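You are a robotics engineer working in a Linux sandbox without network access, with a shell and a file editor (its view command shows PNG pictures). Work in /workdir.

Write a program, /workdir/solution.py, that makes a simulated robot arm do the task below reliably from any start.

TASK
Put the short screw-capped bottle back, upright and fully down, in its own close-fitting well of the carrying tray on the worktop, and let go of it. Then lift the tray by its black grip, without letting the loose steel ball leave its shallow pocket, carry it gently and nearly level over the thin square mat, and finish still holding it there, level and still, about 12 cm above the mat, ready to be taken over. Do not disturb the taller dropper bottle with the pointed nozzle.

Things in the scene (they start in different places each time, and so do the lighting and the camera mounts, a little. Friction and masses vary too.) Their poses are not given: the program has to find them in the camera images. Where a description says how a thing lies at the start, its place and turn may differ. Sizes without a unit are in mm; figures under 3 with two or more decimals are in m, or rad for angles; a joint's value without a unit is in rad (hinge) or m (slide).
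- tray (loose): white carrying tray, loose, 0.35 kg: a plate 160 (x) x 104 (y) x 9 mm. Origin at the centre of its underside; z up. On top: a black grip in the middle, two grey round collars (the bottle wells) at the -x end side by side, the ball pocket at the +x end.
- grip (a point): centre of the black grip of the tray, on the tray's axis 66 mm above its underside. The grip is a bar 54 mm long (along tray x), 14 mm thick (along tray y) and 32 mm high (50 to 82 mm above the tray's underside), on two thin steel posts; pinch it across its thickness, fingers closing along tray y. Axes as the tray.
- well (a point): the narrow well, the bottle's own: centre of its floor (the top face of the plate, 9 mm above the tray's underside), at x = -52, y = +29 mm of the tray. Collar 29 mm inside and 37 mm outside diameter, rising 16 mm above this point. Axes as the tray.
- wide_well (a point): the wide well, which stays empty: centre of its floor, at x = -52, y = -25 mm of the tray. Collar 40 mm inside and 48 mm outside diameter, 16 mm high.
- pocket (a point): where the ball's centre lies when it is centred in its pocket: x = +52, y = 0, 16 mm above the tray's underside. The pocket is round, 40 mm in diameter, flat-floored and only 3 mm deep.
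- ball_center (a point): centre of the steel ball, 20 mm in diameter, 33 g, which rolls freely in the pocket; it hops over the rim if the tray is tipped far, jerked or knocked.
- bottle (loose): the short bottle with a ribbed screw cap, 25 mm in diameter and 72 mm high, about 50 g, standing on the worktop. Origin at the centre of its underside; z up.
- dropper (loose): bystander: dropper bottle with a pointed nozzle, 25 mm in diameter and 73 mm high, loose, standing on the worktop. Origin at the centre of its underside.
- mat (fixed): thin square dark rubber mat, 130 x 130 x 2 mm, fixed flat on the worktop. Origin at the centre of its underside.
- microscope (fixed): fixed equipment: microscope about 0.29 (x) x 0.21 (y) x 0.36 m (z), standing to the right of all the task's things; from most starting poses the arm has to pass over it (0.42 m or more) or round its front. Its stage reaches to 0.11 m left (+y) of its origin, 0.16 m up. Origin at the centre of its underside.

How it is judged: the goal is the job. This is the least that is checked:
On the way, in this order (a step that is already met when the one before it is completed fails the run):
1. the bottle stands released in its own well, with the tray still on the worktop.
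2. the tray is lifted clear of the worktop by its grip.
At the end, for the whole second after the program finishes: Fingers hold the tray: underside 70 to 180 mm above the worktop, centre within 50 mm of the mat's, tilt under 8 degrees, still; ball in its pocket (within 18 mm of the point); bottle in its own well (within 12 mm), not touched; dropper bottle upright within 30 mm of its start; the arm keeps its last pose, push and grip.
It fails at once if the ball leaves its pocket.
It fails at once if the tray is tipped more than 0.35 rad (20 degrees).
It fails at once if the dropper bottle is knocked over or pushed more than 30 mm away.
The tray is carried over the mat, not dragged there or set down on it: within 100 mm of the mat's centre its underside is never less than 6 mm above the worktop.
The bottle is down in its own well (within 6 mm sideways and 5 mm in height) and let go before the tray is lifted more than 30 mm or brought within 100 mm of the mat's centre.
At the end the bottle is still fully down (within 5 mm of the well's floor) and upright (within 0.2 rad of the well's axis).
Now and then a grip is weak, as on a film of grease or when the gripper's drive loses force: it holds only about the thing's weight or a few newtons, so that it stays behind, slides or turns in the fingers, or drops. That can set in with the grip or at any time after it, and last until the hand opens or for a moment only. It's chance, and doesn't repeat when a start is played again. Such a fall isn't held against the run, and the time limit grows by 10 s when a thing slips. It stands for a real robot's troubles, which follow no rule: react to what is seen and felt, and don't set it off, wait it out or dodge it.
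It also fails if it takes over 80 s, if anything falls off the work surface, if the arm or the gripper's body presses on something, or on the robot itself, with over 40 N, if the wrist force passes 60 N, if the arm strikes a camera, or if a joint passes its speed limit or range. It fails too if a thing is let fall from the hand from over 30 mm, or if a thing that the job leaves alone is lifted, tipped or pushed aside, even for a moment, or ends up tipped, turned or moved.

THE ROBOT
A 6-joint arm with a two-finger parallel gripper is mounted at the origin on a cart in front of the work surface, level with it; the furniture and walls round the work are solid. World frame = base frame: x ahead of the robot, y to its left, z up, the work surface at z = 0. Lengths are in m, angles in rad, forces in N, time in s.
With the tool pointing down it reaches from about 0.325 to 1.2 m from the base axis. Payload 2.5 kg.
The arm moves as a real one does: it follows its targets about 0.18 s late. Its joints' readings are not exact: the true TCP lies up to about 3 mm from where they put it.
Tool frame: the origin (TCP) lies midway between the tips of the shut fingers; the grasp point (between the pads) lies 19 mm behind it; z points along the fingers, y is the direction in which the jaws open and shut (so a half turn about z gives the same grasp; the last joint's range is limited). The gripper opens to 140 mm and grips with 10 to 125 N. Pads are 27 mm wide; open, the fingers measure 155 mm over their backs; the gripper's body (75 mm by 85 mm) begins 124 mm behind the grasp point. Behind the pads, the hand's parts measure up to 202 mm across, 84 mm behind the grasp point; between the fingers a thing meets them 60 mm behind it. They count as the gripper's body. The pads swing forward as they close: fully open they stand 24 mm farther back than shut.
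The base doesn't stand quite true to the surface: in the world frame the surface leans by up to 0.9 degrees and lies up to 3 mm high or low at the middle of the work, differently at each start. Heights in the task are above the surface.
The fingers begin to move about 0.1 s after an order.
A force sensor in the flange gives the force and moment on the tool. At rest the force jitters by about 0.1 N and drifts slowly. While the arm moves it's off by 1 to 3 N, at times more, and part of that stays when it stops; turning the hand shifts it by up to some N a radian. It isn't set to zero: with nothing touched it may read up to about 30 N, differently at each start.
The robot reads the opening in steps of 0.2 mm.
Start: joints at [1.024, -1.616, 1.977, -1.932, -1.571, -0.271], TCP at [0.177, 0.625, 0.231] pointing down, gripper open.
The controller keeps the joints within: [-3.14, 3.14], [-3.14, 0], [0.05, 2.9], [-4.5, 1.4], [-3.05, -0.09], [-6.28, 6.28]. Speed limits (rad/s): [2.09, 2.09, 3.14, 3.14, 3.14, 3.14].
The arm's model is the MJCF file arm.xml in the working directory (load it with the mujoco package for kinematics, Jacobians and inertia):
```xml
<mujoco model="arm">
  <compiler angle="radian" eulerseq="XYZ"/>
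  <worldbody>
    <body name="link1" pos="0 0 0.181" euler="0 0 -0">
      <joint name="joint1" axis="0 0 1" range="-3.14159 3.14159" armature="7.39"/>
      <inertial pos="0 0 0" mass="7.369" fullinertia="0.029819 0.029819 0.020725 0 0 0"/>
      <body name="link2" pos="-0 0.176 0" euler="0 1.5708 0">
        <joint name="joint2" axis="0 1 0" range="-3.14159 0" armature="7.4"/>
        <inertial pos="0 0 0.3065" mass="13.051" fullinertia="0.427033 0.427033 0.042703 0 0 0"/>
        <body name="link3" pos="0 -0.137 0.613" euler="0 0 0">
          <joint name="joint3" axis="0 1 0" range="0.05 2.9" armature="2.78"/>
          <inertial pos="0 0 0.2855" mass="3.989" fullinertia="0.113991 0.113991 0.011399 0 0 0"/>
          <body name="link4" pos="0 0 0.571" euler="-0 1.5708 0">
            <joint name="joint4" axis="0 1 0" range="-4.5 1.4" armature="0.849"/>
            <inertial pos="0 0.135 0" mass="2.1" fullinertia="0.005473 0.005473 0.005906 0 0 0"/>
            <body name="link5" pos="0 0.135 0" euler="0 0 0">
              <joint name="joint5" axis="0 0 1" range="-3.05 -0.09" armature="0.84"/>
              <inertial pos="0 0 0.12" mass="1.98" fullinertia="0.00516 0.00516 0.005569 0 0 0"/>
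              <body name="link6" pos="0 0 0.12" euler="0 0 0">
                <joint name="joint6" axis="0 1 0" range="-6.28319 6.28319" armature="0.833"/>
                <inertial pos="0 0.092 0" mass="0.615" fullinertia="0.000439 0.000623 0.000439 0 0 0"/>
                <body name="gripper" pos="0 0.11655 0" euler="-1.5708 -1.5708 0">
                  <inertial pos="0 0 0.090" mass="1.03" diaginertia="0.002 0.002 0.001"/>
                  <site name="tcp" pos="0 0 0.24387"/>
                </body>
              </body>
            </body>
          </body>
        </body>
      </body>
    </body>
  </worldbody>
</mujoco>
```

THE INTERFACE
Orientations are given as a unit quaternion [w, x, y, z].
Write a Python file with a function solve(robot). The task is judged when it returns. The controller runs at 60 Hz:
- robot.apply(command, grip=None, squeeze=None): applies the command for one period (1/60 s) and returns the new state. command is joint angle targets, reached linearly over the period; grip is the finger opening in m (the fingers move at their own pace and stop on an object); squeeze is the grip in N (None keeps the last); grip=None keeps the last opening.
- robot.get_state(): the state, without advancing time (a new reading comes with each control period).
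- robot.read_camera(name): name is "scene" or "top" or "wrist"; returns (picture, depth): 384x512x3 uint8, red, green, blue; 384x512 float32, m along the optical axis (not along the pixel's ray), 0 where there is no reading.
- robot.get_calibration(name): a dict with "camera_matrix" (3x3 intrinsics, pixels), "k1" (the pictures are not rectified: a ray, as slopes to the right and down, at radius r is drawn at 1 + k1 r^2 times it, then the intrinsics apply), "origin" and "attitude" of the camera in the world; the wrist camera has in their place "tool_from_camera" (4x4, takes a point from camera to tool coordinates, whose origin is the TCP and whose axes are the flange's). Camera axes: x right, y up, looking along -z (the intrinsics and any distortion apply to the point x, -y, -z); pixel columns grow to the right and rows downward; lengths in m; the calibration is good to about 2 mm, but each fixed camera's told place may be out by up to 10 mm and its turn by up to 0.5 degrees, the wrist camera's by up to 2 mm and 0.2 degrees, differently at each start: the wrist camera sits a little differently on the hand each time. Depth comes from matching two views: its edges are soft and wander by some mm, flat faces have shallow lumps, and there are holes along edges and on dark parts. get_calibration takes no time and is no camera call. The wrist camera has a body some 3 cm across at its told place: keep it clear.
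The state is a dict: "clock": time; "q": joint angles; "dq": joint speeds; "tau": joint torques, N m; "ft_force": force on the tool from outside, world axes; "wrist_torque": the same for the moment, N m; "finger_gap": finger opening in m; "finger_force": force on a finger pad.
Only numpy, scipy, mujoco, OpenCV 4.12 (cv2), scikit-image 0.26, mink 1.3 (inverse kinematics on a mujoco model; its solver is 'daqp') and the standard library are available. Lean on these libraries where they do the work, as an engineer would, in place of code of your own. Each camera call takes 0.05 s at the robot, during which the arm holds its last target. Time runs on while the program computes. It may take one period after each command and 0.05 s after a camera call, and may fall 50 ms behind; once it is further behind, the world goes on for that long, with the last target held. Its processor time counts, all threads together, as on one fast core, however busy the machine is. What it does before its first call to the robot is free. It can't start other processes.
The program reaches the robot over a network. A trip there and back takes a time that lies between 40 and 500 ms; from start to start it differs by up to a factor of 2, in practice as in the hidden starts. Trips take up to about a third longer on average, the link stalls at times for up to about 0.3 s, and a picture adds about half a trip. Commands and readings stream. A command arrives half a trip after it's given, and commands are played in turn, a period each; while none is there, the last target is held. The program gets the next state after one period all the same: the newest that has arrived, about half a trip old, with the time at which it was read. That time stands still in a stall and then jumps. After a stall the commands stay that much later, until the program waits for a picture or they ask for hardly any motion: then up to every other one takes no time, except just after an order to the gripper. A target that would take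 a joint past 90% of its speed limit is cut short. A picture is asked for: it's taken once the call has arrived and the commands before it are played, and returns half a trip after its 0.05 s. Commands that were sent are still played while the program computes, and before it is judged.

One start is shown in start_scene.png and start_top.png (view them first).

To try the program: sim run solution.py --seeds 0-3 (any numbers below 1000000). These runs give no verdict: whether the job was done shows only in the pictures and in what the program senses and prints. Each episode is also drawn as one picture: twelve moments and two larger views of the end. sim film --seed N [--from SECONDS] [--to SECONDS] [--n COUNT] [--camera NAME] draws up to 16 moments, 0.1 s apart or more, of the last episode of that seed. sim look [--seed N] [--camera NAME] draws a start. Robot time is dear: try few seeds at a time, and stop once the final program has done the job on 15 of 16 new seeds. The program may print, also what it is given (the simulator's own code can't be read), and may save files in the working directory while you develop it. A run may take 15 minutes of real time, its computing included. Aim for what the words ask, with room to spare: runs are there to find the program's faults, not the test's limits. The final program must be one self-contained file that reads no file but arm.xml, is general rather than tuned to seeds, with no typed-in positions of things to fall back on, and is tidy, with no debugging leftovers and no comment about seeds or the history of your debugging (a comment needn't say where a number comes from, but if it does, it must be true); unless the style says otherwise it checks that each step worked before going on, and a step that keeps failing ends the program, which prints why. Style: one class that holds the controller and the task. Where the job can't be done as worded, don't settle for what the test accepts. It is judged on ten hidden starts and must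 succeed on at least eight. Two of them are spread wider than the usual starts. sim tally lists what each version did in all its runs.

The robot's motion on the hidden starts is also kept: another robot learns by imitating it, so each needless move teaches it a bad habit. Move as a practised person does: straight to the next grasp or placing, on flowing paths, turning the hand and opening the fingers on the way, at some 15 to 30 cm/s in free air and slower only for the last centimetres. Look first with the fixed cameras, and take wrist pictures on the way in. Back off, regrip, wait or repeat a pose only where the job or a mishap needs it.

```bash
cd /workdir; ls -la; cat arm.xml | head -5; sim --help; nproc; python -V
```

View /workdir/start_scene.png

View /workdir/start_top.png

```text
total 564
drwxr-xr-x  3 agent agent   4096 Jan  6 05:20 .
drwxr-xr-x 23 root  root    4096 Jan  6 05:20 ..
-rw-r--r--  1 agent agent   1916 Jan  1  1970 arm.xml
drwxr-xr-x  2 agent agent   4096 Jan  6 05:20 pics
-rw-r--r--  1 agent agent 250983 Jan  1  1970 start_scene.png
-rw-r--r--  1 agent agent 303152 Jan  1  1970 start_top.png
<mujoco model="arm">
  <compiler angle="radian" eulerseq="XYZ"/>
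  <worldbody>
    <body name="link1" pos="0 0 0.181" euler="0 0 -0">
      <joint name="joint1" axis="0 0 1" range="-3.14159 3.14159" armature="7.39"/>
usage: sim [-h] {run,look,film,tally} ...

positional arguments:
  {run,look,film,tally}

options:
  -h, --help            show this help message and exit
4
Python 3.13.15
```

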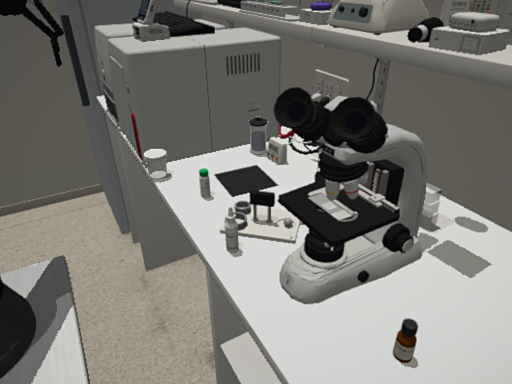

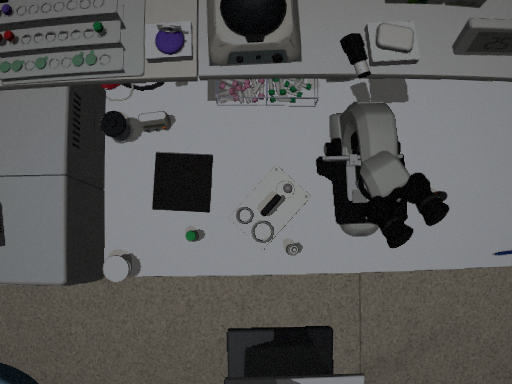

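```bash
cd /workdir; for c in run look film tally; do sim $c --help; done; ls pics; for s in 1 2 3 4 5 6; do sim look --seed $s; done; ls pics
```

```text
usage: sim run [-h] [--seeds SEEDS] [--film] program

positional arguments:
  program

options:
  -h, --help     show this help message and exit
  --seeds SEEDS
  --film
usage: sim look [-h] [--seed SEED] [--camera CAMERA]

options:
  -h, --help       show this help message and exit
  --seed SEED
  --camera CAMERA
usage: sim film [-h] [--seed SEED] [--from START] [--to STOP] [--n N]
                [--camera CAMERA]

options:
  -h, --help       show this help message and exit
  --seed SEED
  --from START
  --to STOP
  --n N
  --camera CAMERA
usage: sim tally [-h] [program]

positional arguments:
  program

options:
  -h, --help  show this help message and exit
picture: /workdir/pics/look_1.png
picture: /workdir/pics/look_2.png
picture: /workdir/pics/look_3.png
picture: /workdir/pics/look_4.png
picture: /workdir/pics/look_5.png
picture: /workdir/pics/look_6.png
look_1.png
look_2.png
look_3.png
look_4.png
look_5.png
look_6.png
```

```bash
cd /workdir; python -c "
import cv2,numpy as np
ims=[cv2.imread(f'pics/look_{i}.png') for i in range(1,7)]
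print(ims[0].shape)
cv2.imwrite('pics/m.png',np.vstack([np.hstack(ims[i:i+2]) for i in (0,2,4)]))"
```

View /workdir/pics/m.png

```text
(384, 512, 3)
```

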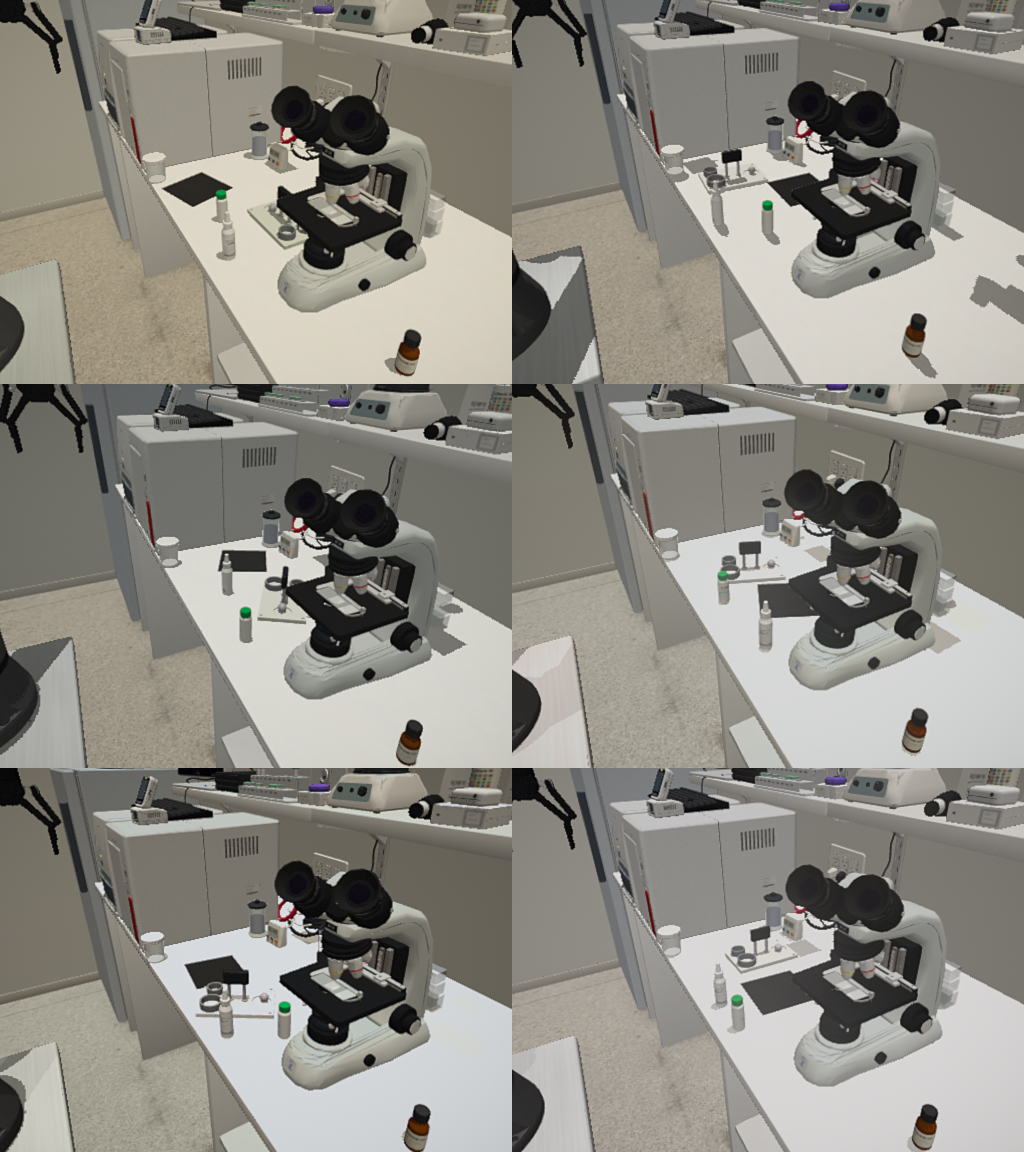

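```bash
cd /workdir; mkdir -p data; cat > grab.py <<'E'
import pickle, numpy as np, os, time
def solve(robot):
    s=robot.get_state(); d={'state':s}
    for n in ('top','scene','wrist'):
        im,de=robot.read_camera(n); d[n]=(im,de,robot.get_calibration(n))
        print(n,robot.get_state()['clock'])
    print(s)
    print({n:d[n][2] for n in ('top','scene','wrist')})
    i=len(os.listdir('data'))
    pickle.dump(d,open('data/g_%.4f.pkl'%s['q'][0],'wb'))
    print('data/g_%.4f.pkl'%s['q'][0])
E
time sim run grab.py --seeds 0-3; ls data; for s in 1 2 3 4 5 6 7 8 9 10 11 12; do sim look --seed $s --camera top; done; ls pics
```

```text
seed 0: ran (1.82 s)
  peaks (forces smoothed over 0.04 s; joint_speed as a share of its limit): {'wrist_N': 0.03, 'joint_speed': 0.0}
  printed:
    top 0.1333
    scene 0.3083
    wrist 0.4833
    {'clock': 0.0, 'q': array([ 1.02399131, -1.61630461,  1.97741644, -1.93189678, -1.57079991,
           -0.27102259]), 'dq': array([ 0.00050284, -0.0001205 , -0.00049022, -0.00055909, -0.00060298,
           -0.00019045]), 'tau': array([ 5.81818818e-02, -4.06269250e+01, -4.46066576e+01, -4.28067913e+00,
           -1.52652738e-02,  9.04790997e-03]), 'ft_force': array([  4.80360703,   9.19126365, -15.39273351]), 'wrist_torque': array([ 0.23329419, -0.28997237, -0.0992347 ]), 'finger_force': 0.0, 'finger_gap': 0.13992}
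    {'top': {'camera_matrix': array([[622.79683936,   0.        , 251.56153502],
           [  0.        , 622.79683936, 195.54866395],
           [  0.        ,   0.        ,   1.        ]]), 'k1': -0.3011470306079094, 'origin': array([0.47409188, 0.1162639 , 1.38547005]), 'attitude': array([-0.70655259, -0.02650456,  0.02151647,  0.70683661])}, 'scene': {'camera_matrix': array([[381.74052993,   0.        , 258.80773376],
           [  0.        , 381.74052993, 185.66104965],
           [  0.        ,   0.        ,   1.        ]]), 'k1': 0.030616635173186333, 'origin': array([ 0.19689893, -0.56396365,  0.46815915]), 'attitude': array([ 0.82857154,  0.50316414, -0.1113592 , -0.21884738])}, 'wrist': {'camera_matrix': array([[279.56293858,   0.        , 255.17362091],
           [  0.        , 279.56293858, 189.57399897],
           [  0.        ,   0.        ,   1.        ]]), 'k1': -0.0037531155213853173, 'tool_from_camera': array([[-4.19450899e-05,  9.67649891e-01,  2.52296822e-01,
             8.43907039e-02],
           [ 9.99999898e-01, -7.26426789e-05,  4.44863971e-04,
            -1.91917580e-02],
           [ 4.48800090e-04,  2.52296815e-01, -9.67649790e-01,
            -2.24281966e-01],
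           [ 0.00000000e+00,  0.00000000e+00,  0.00000000e+00,
             1.00000000e+00]])}}
    data/g_1.0240.pkl
seed 1: ran (1.82 s)
  peaks (forces smoothed over 0.04 s; joint_speed as a share of its limit): {'wrist_N': 0.03, 'joint_speed': 0.0}
  printed:
    top 0.1333
    scene 0.3
    wrist 0.475
    {'clock': 0.0, 'q': array([ 1.02400188, -1.61629499,  1.97740184, -1.93190729, -1.57079695,
           -0.27099498]), 'dq': array([-1.99777865e-04,  6.97150393e-05, -7.96498475e-04,  5.25962977e-04,
            8.14299028e-04,  8.00924070e-04]), 'tau': array([-6.45262474e-01, -3.95215653e+01, -4.48418785e+01, -4.31046386e+00,
           -4.29002895e-03,  2.09009337e-02]), 'ft_force': array([ 1.35732974, -8.79172413, -3.9700184 ]), 'wrist_torque': array([-0.08981877,  0.03560554, -0.09369556]), 'finger_force': 0.0, 'finger_gap': 0.13992}
    {'top': {'camera_matrix': array([[622.79683936,   0.        , 251.56153502],
           [  0.        , 622.79683936, 195.54866395],
           [  0.        ,   0.        ,   1.        ]]), 'k1': -0.3011470306079094, 'origin': array([0.48564298, 0.11977975, 1.37579758]), 'attitude': array([-0.70025198, -0.00957883,  0.01273594,  0.71371788])}, 'scene': {'camera_matrix': array([[381.74052993,   0.        , 258.80773376],
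           [  0.        , 381.74052993, 185.66104965],
           [  0.        ,   0.        ,   1.        ]]), 'k1': 0.030616635173186333, 'origin': array([ 0.2205416 , -0.54009141,  0.47438089]), 'attitude': array([ 0.83323906,  0.49456361, -0.12021112, -0.2160296 ])}, 'wrist': {'camera_matrix': array([[279.56293858,   0.        , 255.17362091],
           [  0.        , 279.56293858, 189.57399897],
           [  0.        ,   0.        ,   1.        ]]), 'k1': -0.0037531155213853173, 'tool_from_camera': array([[-4.19450899e-05,  9.67649891e-01,  2.52296822e-01,
             8.43906146e-02],
           [ 9.99999898e-01, -7.26426789e-05,  4.44863971e-04,
            -1.91909238e-02],
           [ 4.48800090e-04,  2.52296815e-01, -9.67649790e-01,
            -2.24280856e-01],
           [ 0.00000000e+00,  0.00000000e+00,  0.00000000e+00,
             1.00000000e+00]])}}
    data/g_1.0240.pkl
seed 2: ran (2.03 s)
  peaks (forces smoothed over 0.04 s; joint_speed as a share of its limit): {'wrist_N': 0.05, 'joint_speed': 0.0}
  printed:
    top 0.1833
    scene 0.425
    wrist 0.6667
    {'clock': 0.0, 'q': array([ 1.02401604, -1.61629466,  1.9774086 , -1.93189789, -1.57080827,
           -0.27098631]), 'dq': array([-0.00040841, -0.00031591,  0.00036742,  0.00062123,  0.0001937 ,
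           -0.00073402]), 'tau': array([ 2.24552295e-01, -4.09372726e+01, -4.45490983e+01, -4.27360024e+00,
           -1.01179523e-02, -1.60916635e-02]), 'ft_force': array([ -0.35952224,  -3.3260021 , -13.21745845]), 'wrist_torque': array([ 0.10104934,  0.18689625, -0.04824931]), 'finger_force': 0.0, 'finger_gap': 0.13992}
    {'top': {'camera_matrix': array([[622.79683936,   0.        , 251.56153502],
           [  0.        , 622.79683936, 195.54866395],
           [  0.        ,   0.        ,   1.        ]]), 'k1': -0.3011470306079094, 'origin': array([0.45462423, 0.09456011, 1.40742531]), 'attitude': array([-0.69576353, -0.03016379,  0.01934342,  0.71737653])}, 'scene': {'camera_matrix': array([[381.74052993,   0.        , 258.80773376],
           [  0.        , 381.74052993, 185.66104965],
           [  0.        ,   0.        ,   1.        ]]), 'k1': 0.030616635173186333, 'origin': array([ 0.1895844 , -0.56201283,  0.4671076 ]), 'attitude': array([ 0.83337446,  0.49667401, -0.12424009, -0.20824582])}, 'wrist': {'camera_matrix': array([[279.56293858,   0.        , 255.17362091],
           [  0.        , 279.56293858, 189.57399897],
           [  0.        ,   0.        ,   1.        ]]), 'k1': -0.0037531155213853173, 'tool_from_camera': array([[-4.19450899e-05,  9.67649891e-01,  2.52296822e-01,
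             8.43923637e-02],
           [ 9.99999898e-01, -7.26426789e-05,  4.44863971e-04,
            -1.91901154e-02],
           [ 4.48800090e-04,  2.52296815e-01, -9.67649790e-01,
            -2.24279503e-01],
           [ 0.00000000e+00,  0.00000000e+00,  0.00000000e+00,
             1.00000000e+00]])}}
    data/g_1.0240.pkl
seed 3: ran (1.87 s)
  peaks (forces smoothed over 0.04 s; joint_speed as a share of its limit): {'wrist_N': 0.03, 'joint_speed': 0.0}
  printed:
    top 0.1417
    scene 0.3333
    wrist 0.525
    {'clock': 0.0, 'q': array([ 1.02400582, -1.61629652,  1.97739802, -1.93189902, -1.57078274,
           -0.27100034]), 'dq': array([-0.00042719,  0.00036751,  0.00029985,  0.00024492, -0.00014879,
           -0.00016111]), 'tau': array([ 7.92316572e-01, -4.10608025e+01, -4.45316893e+01, -4.24557281e+00,
            3.25116251e-02, -3.23205721e-03]), 'ft_force': array([4.34727333, 0.01058819, 0.4608037 ]), 'wrist_torque': array([-0.00473482, -0.05587396, -0.02567721]), 'finger_force': 0.0, 'finger_gap': 0.13992}
    {'top': {'camera_matrix': array([[622.79683936,   0.        , 251.56153502],
           [  0.        , 622.79683936, 195.54866395],
           [  0.        ,   0.        ,   1.        ]]), 'k1': -0.3011470306079094, 'origin': array([0.45226887, 0.10298694, 1.39872453]), 'attitude': array([-0.70228622, -0.02527698,  0.02175015,  0.71111326])}, 'scene': {'camera_matrix': array([[381.74052993,   0.        , 258.80773376],
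           [  0.        , 381.74052993, 185.66104965],
           [  0.        ,   0.        ,   1.        ]]), 'k1': 0.030616635173186333, 'origin': array([ 0.19462407, -0.54657762,  0.46971809]), 'attitude': array([ 0.83608883,  0.49899905, -0.13232883, -0.18559227])}, 'wrist': {'camera_matrix': array([[279.56293858,   0.        , 255.17362091],
           [  0.        , 279.56293858, 189.57399897],
           [  0.        ,   0.        ,   1.        ]]), 'k1': -0.0037531155213853173, 'tool_from_camera': array([[-4.19450899e-05,  9.67649891e-01,  2.52296822e-01,
             8.43910667e-02],
           [ 9.99999898e-01, -7.26426789e-05,  4.44863971e-04,
            -1.91912972e-02],
           [ 4.48800090e-04,  2.52296815e-01, -9.67649790e-01,
            -2.24281293e-01],
           [ 0.00000000e+00,  0.00000000e+00,  0.00000000e+00,
             1.00000000e+00]])}}
    data/g_1.0240.pkl
4 run
g_1.0240.pkl
picture: /workdir/pics/look_7.png
picture: /workdir/pics/look_8.png
picture: /workdir/pics/look_9.png
picture: /workdir/pics/look_10.png
picture: /workdir/pics/look_11.png
picture: /workdir/pics/look_12.png
picture: /workdir/pics/look_13.png
picture: /workdir/pics/look_14.png
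picture: /workdir/pics/look_15.png
picture: /workdir/pics/look_16.png
picture: /workdir/pics/look_17.png
picture: /workdir/pics/look_18.png
look_1.png
look_10.png
look_11.png
look_12.png
look_13.png
look_14.png
look_15.png
look_16.png
look_17.png
look_18.png
look_2.png
look_3.png
look_4.png
look_5.png
look_6.png
look_7.png
look_8.png
look_9.png
m.png

real	0m6.485s
user	0m0.039s
sys	0m0.013s
```

```bash
cd /workdir; python -c "
import cv2,numpy as np
ims=[cv2.resize(cv2.imread(f'pics/look_{i}.png')[50:310,70:420],None,fx=1.5,fy=1.5,interpolation=cv2.INTER_CUBIC) for i in range(7,19)]
cv2.imwrite('pics/m.png',np.vstack([np.hstack(ims[i:i+3]) for i in (0,3,6,9)]))"
```

View /workdir/pics/m.png

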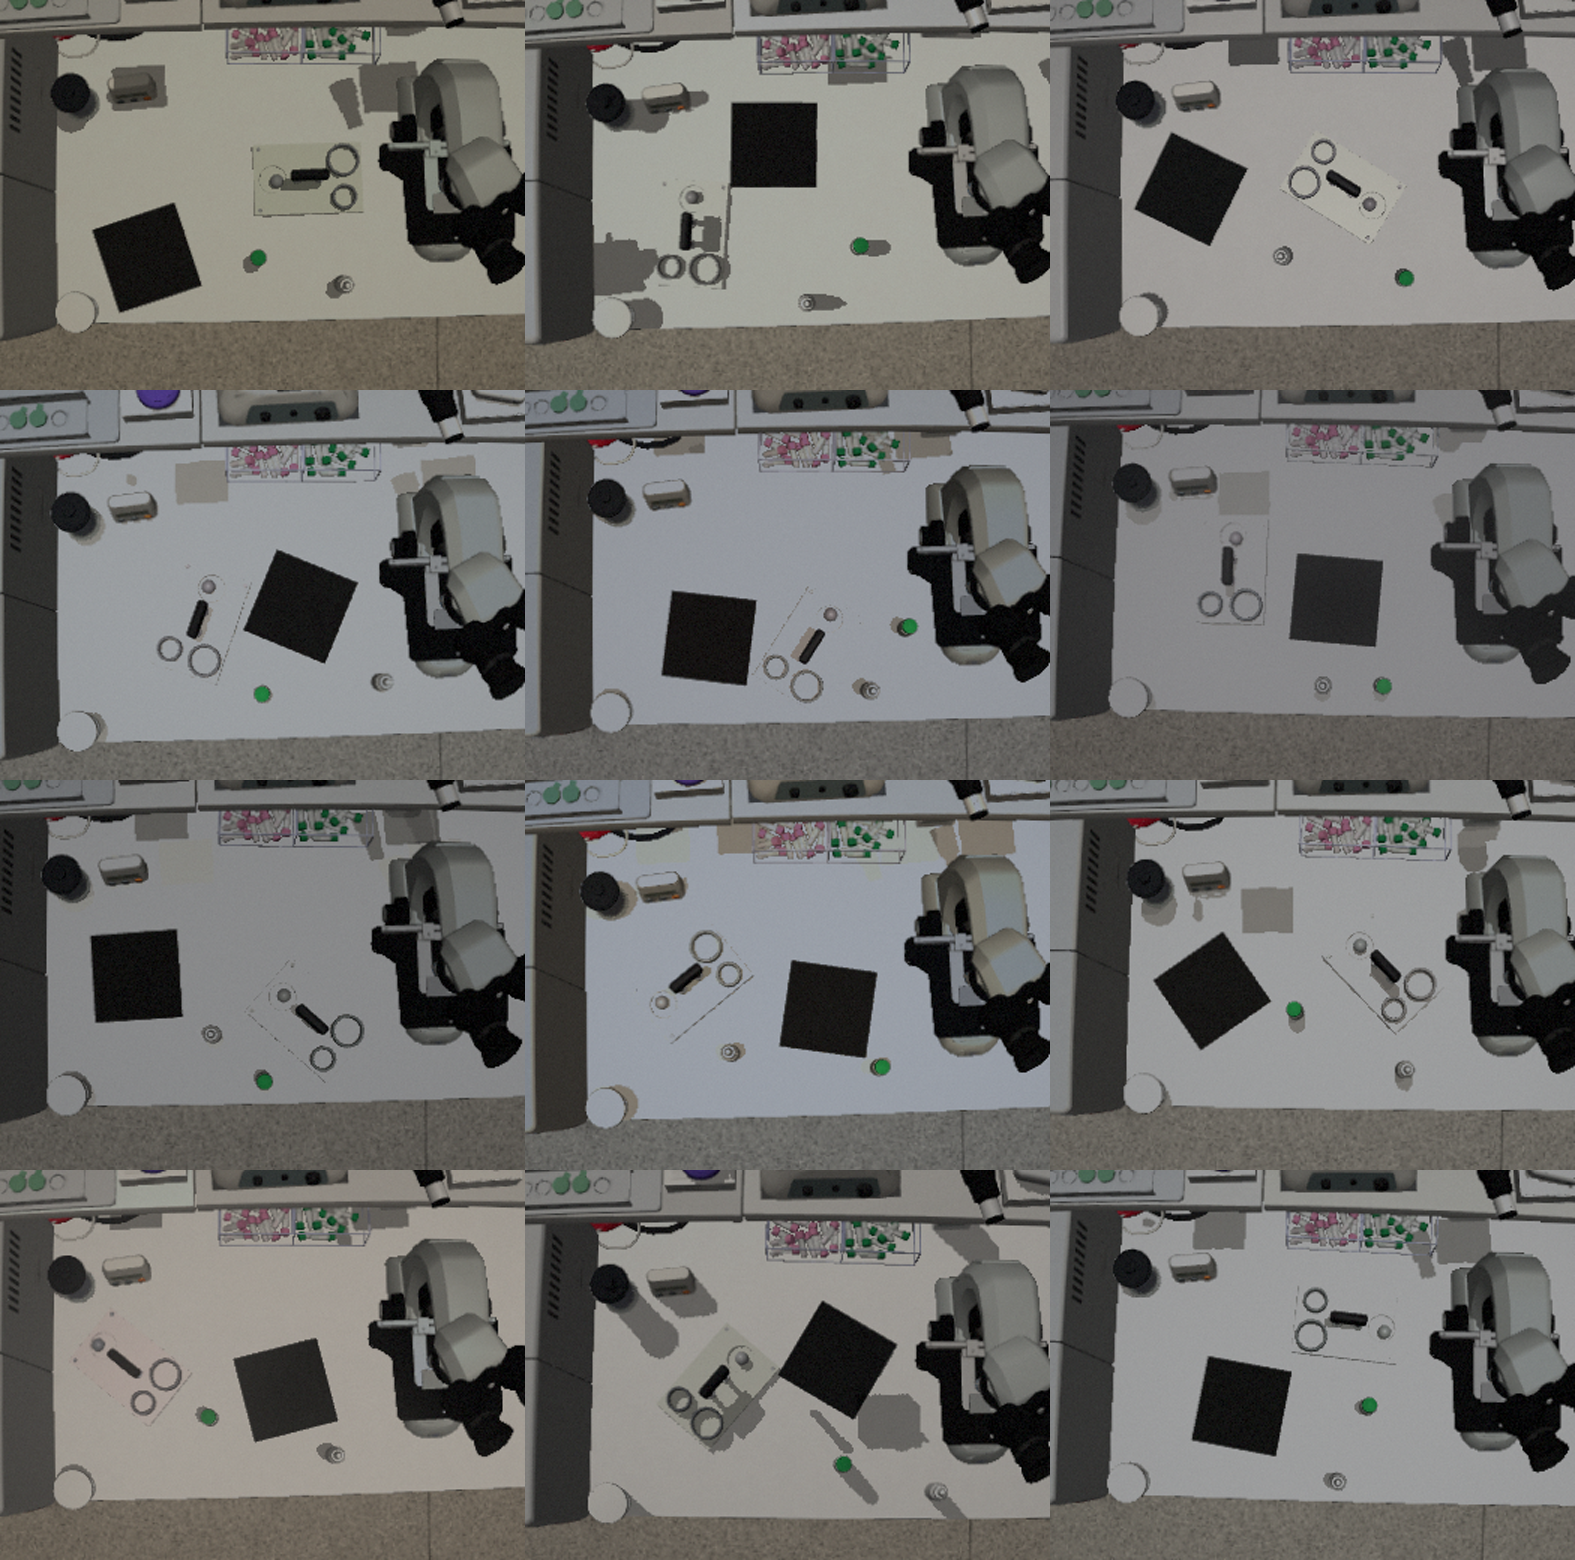

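```bash
cd /workdir; cat > lib.py <<'E'
import numpy as np, cv2, pickle
from scipy.spatial.transform import Rotation as Rot
def rays(cal):
    K=cal['camera_matrix'];u,v=np.meshgrid(np.arange(512.),np.arange(384.))
    xd=(u-K[0,2])/K[0,0];yd=(v-K[1,2])/K[1,1];x,y=xd.copy(),yd.copy()
    for _ in range(20):
        f=1+cal['k1']*(x*x+y*y);x,y=xd/f,yd/f
    return np.stack([x,-y,-np.ones_like(x)],-1)
def cloud(de,cal):
    R=Rot.from_quat(cal['attitude'],scalar_first=True).as_matrix()
    return (rays(cal)*de[...,None])@R.T+cal['origin']
E
cat > v.py <<'E'
from lib import *
d=pickle.load(open('data/g_1.0240.pkl','rb'))
out=[]
for n in('top','scene'):
    im,de,cal=d[n];P=cloud(de,cal)
    z=P[...,2]
    a=cv2.applyColorMap(np.clip((z+.02)/.12*255,0,255).astype(np.uint8),cv2.COLORMAP_TURBO);a[de==0]=0
    b=cv2.applyColorMap(np.clip((z)/.7*255,0,255).astype(np.uint8),cv2.COLORMAP_TURBO);b[de==0]=0
    out.append(np.hstack([im[...,::-1],a,b]))
    if n=='top':
        for (u,v) in[(90,180),(50,180),(250,70),(250,40),(120,268),(115,123),(150,121),(330,165),(400,230),(430,205),(380,170),(250,270),(250,90),(280,350),(350,50)]: print(u,v,P[v,u].round(3))
cv2.imwrite('pics/m.png',np.vstack(out))
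E
python v.py
```

View /workdir/pics/m.png

```text
90 180 [0.578 0.418 0.284]
50 180 [0.575 0.484 0.318]
250 70 [0.752 0.126 0.38 ]
250 40 [0.785 0.125 0.439]
120 268 [0.408 0.407 0.07 ]
115 123 [0.716 0.415 0.103]
150 121 [0.736 0.355 0.014]
330 165 [ 0.636 -0.049  0.008]
400 230 [ 0.486 -0.134  0.32 ]
430 205 [ 0.531 -0.195  0.299]
380 170 [0.474 0.116 1.385]
250 270 [0.403 0.129 0.012]
250 90 [0.801 0.129 0.033]
280 350 [ 0.108  0.038 -0.626]
350 50 [ 0.79  -0.043  0.375]
```

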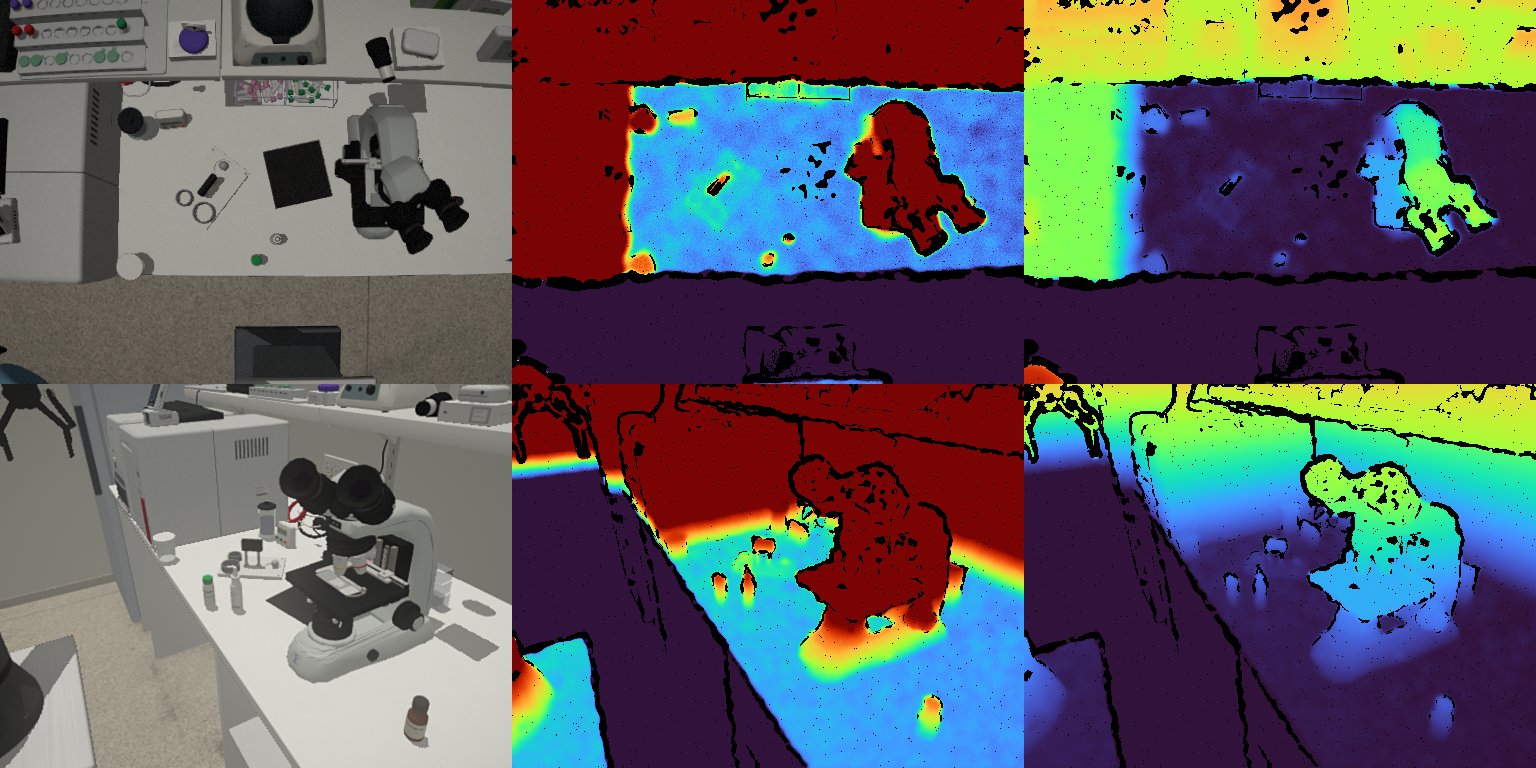

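```bash
cd /workdir; rm data/*; cat > grab.py <<'E'
import pickle
def solve(robot):
    d={'state':robot.get_state()}
    for n in ('top','scene'):
        im,de=robot.read_camera(n); d[n]=(im,de,robot.get_calibration(n))
    name='data/g_%.5f.pkl'%d['top'][2]['origin'][0]
    pickle.dump(d,open(name,'wb')); print(name,d['state']['q'].round(2),robot.get_state()['clock'])
E
sim run grab.py --seeds 0-11 > log; grep -A0 -E "^seed|data/" log | paste - - | while read a s b c d f rest; do mv $f data/s${s%:}.pkl; echo $s $rest; done; ls data
cat > v.py <<'E'
from lib import *
out=[]
for s in (1,2):
  d=pickle.load(open(f'data/s{s}.pkl','rb'));row=[]
  for n in('top','scene'):
    im,de,cal=d[n];P=cloud(de,cal)[de>0]
    H=np.full((240,300),-1.)
    i=((1.1-P[:,0])/.005).astype(int);j=((0.95-P[:,1])/.005).astype(int);ok=(i>=0)&(i<240)&(j>=0)&(j<300)
    np.maximum.at(H,(i[ok],j[ok]),P[ok,2])
    a=cv2.applyColorMap(np.clip(H/.5*255,0,255).astype(np.uint8),cv2.COLORMAP_TURBO);a[H<-.1]=90
    a=cv2.resize(a,None,fx=2.5,fy=2.5,interpolation=0)
    for x in np.arange(0,1.1,.1): y=int((1.1-x)/.002);a[y,::4]=255;cv2.putText(a,'%.1f'%x,(0,y),0,.4,(255,255,255))
    for x in np.arange(-.5,.9,.1): y=int((.95-x)/.002);a[::4,y]=255;cv2.putText(a,'%.1f'%x,(y,12),0,.4,(255,255,255))
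    row.append(a)
  out.append(np.hstack(row))
cv2.imwrite('pics/m.png',np.vstack(out))
E
python v.py
```

View /workdir/pics/m.png

```text
0:
[ -1.57 -0.27] 0.3083 seed 1: ran (1.64 s)
data/g_0.48564.pkl -1.93 -1.57 -0.27] 0.3
2:
[ -1.57 -0.27] 0.425 seed 3: ran (1.67 s)
data/g_0.45227.pkl -1.93 -1.57 -0.27] 0.3333
4:
[ -1.57 -0.27] 0.2917 seed 5: ran (1.75 s)
data/g_0.44764.pkl -1.93 -1.57 -0.27] 0.3917
6:
[ -1.57 -0.27] 0.4083 seed 7: ran (1.67 s)
data/g_0.45922.pkl -1.93 -1.57 -0.27] 0.325
8:
[ -1.57 -0.27] 0.3583 seed 9: ran (1.72 s)
data/g_0.46151.pkl -1.93 -1.57 -0.27] 0.3667
10:
[ -1.57 -0.27] 0.425 seed 11: ran (1.76 s)
data/g_0.43797.pkl -1.93 -1.57 -0.27] 0.4
g_0.43797.pkl
g_0.44764.pkl
g_0.45227.pkl
g_0.45332.pkl
g_0.45462.pkl
g_0.45922.pkl
g_0.46151.pkl
g_0.46830.pkl
g_0.47409.pkl
g_0.47451.pkl
g_0.48365.pkl
g_0.48564.pkl
mv: missing destination file operand after 'data/s0.pkl'
Try 'mv --help' for more information.
mv: invalid option -- '1'
Try 'mv --help' for more information.
mv: cannot stat '1.98': No such file or directory
mv: missing destination file operand after 'data/s2.pkl'
Try 'mv --help' for more information.
mv: invalid option -- '1'
Try 'mv --help' for more information.
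mv: cannot stat '1.98': No such file or directory
mv: missing destination file operand after 'data/s4.pkl'
Try 'mv --help' for more information.
mv: invalid option -- '1'
Try 'mv --help' for more information.
mv: cannot stat '1.98': No such file or directory
mv: missing destination file operand after 'data/s6.pkl'
Try 'mv --help' for more information.
mv: invalid option -- '1'
Try 'mv --help' for more information.
mv: cannot stat '1.98': No such file or directory
mv: missing destination file operand after 'data/s8.pkl'
Try 'mv --help' for more information.
mv: invalid option -- '1'
Try 'mv --help' for more information.
mv: cannot stat '1.98': No such file or directory
mv: missing destination file operand after 'data/s10.pkl'
Try 'mv --help' for more information.
mv: invalid option -- '1'
Try 'mv --help' for more information.
mv: cannot stat '1.98': No such file or directory
Traceback (most recent call last):
  File "/workdir/v.py", line 4, in <module>
    d=pickle.load(open(f'data/s{s}.pkl','rb'));row=[]
                  ~~~~^^^^^^^^^^^^^^^^^^^^^^^
FileNotFoundError: [Errno 2] No such file or directory: 'data/s1.pkl'
```

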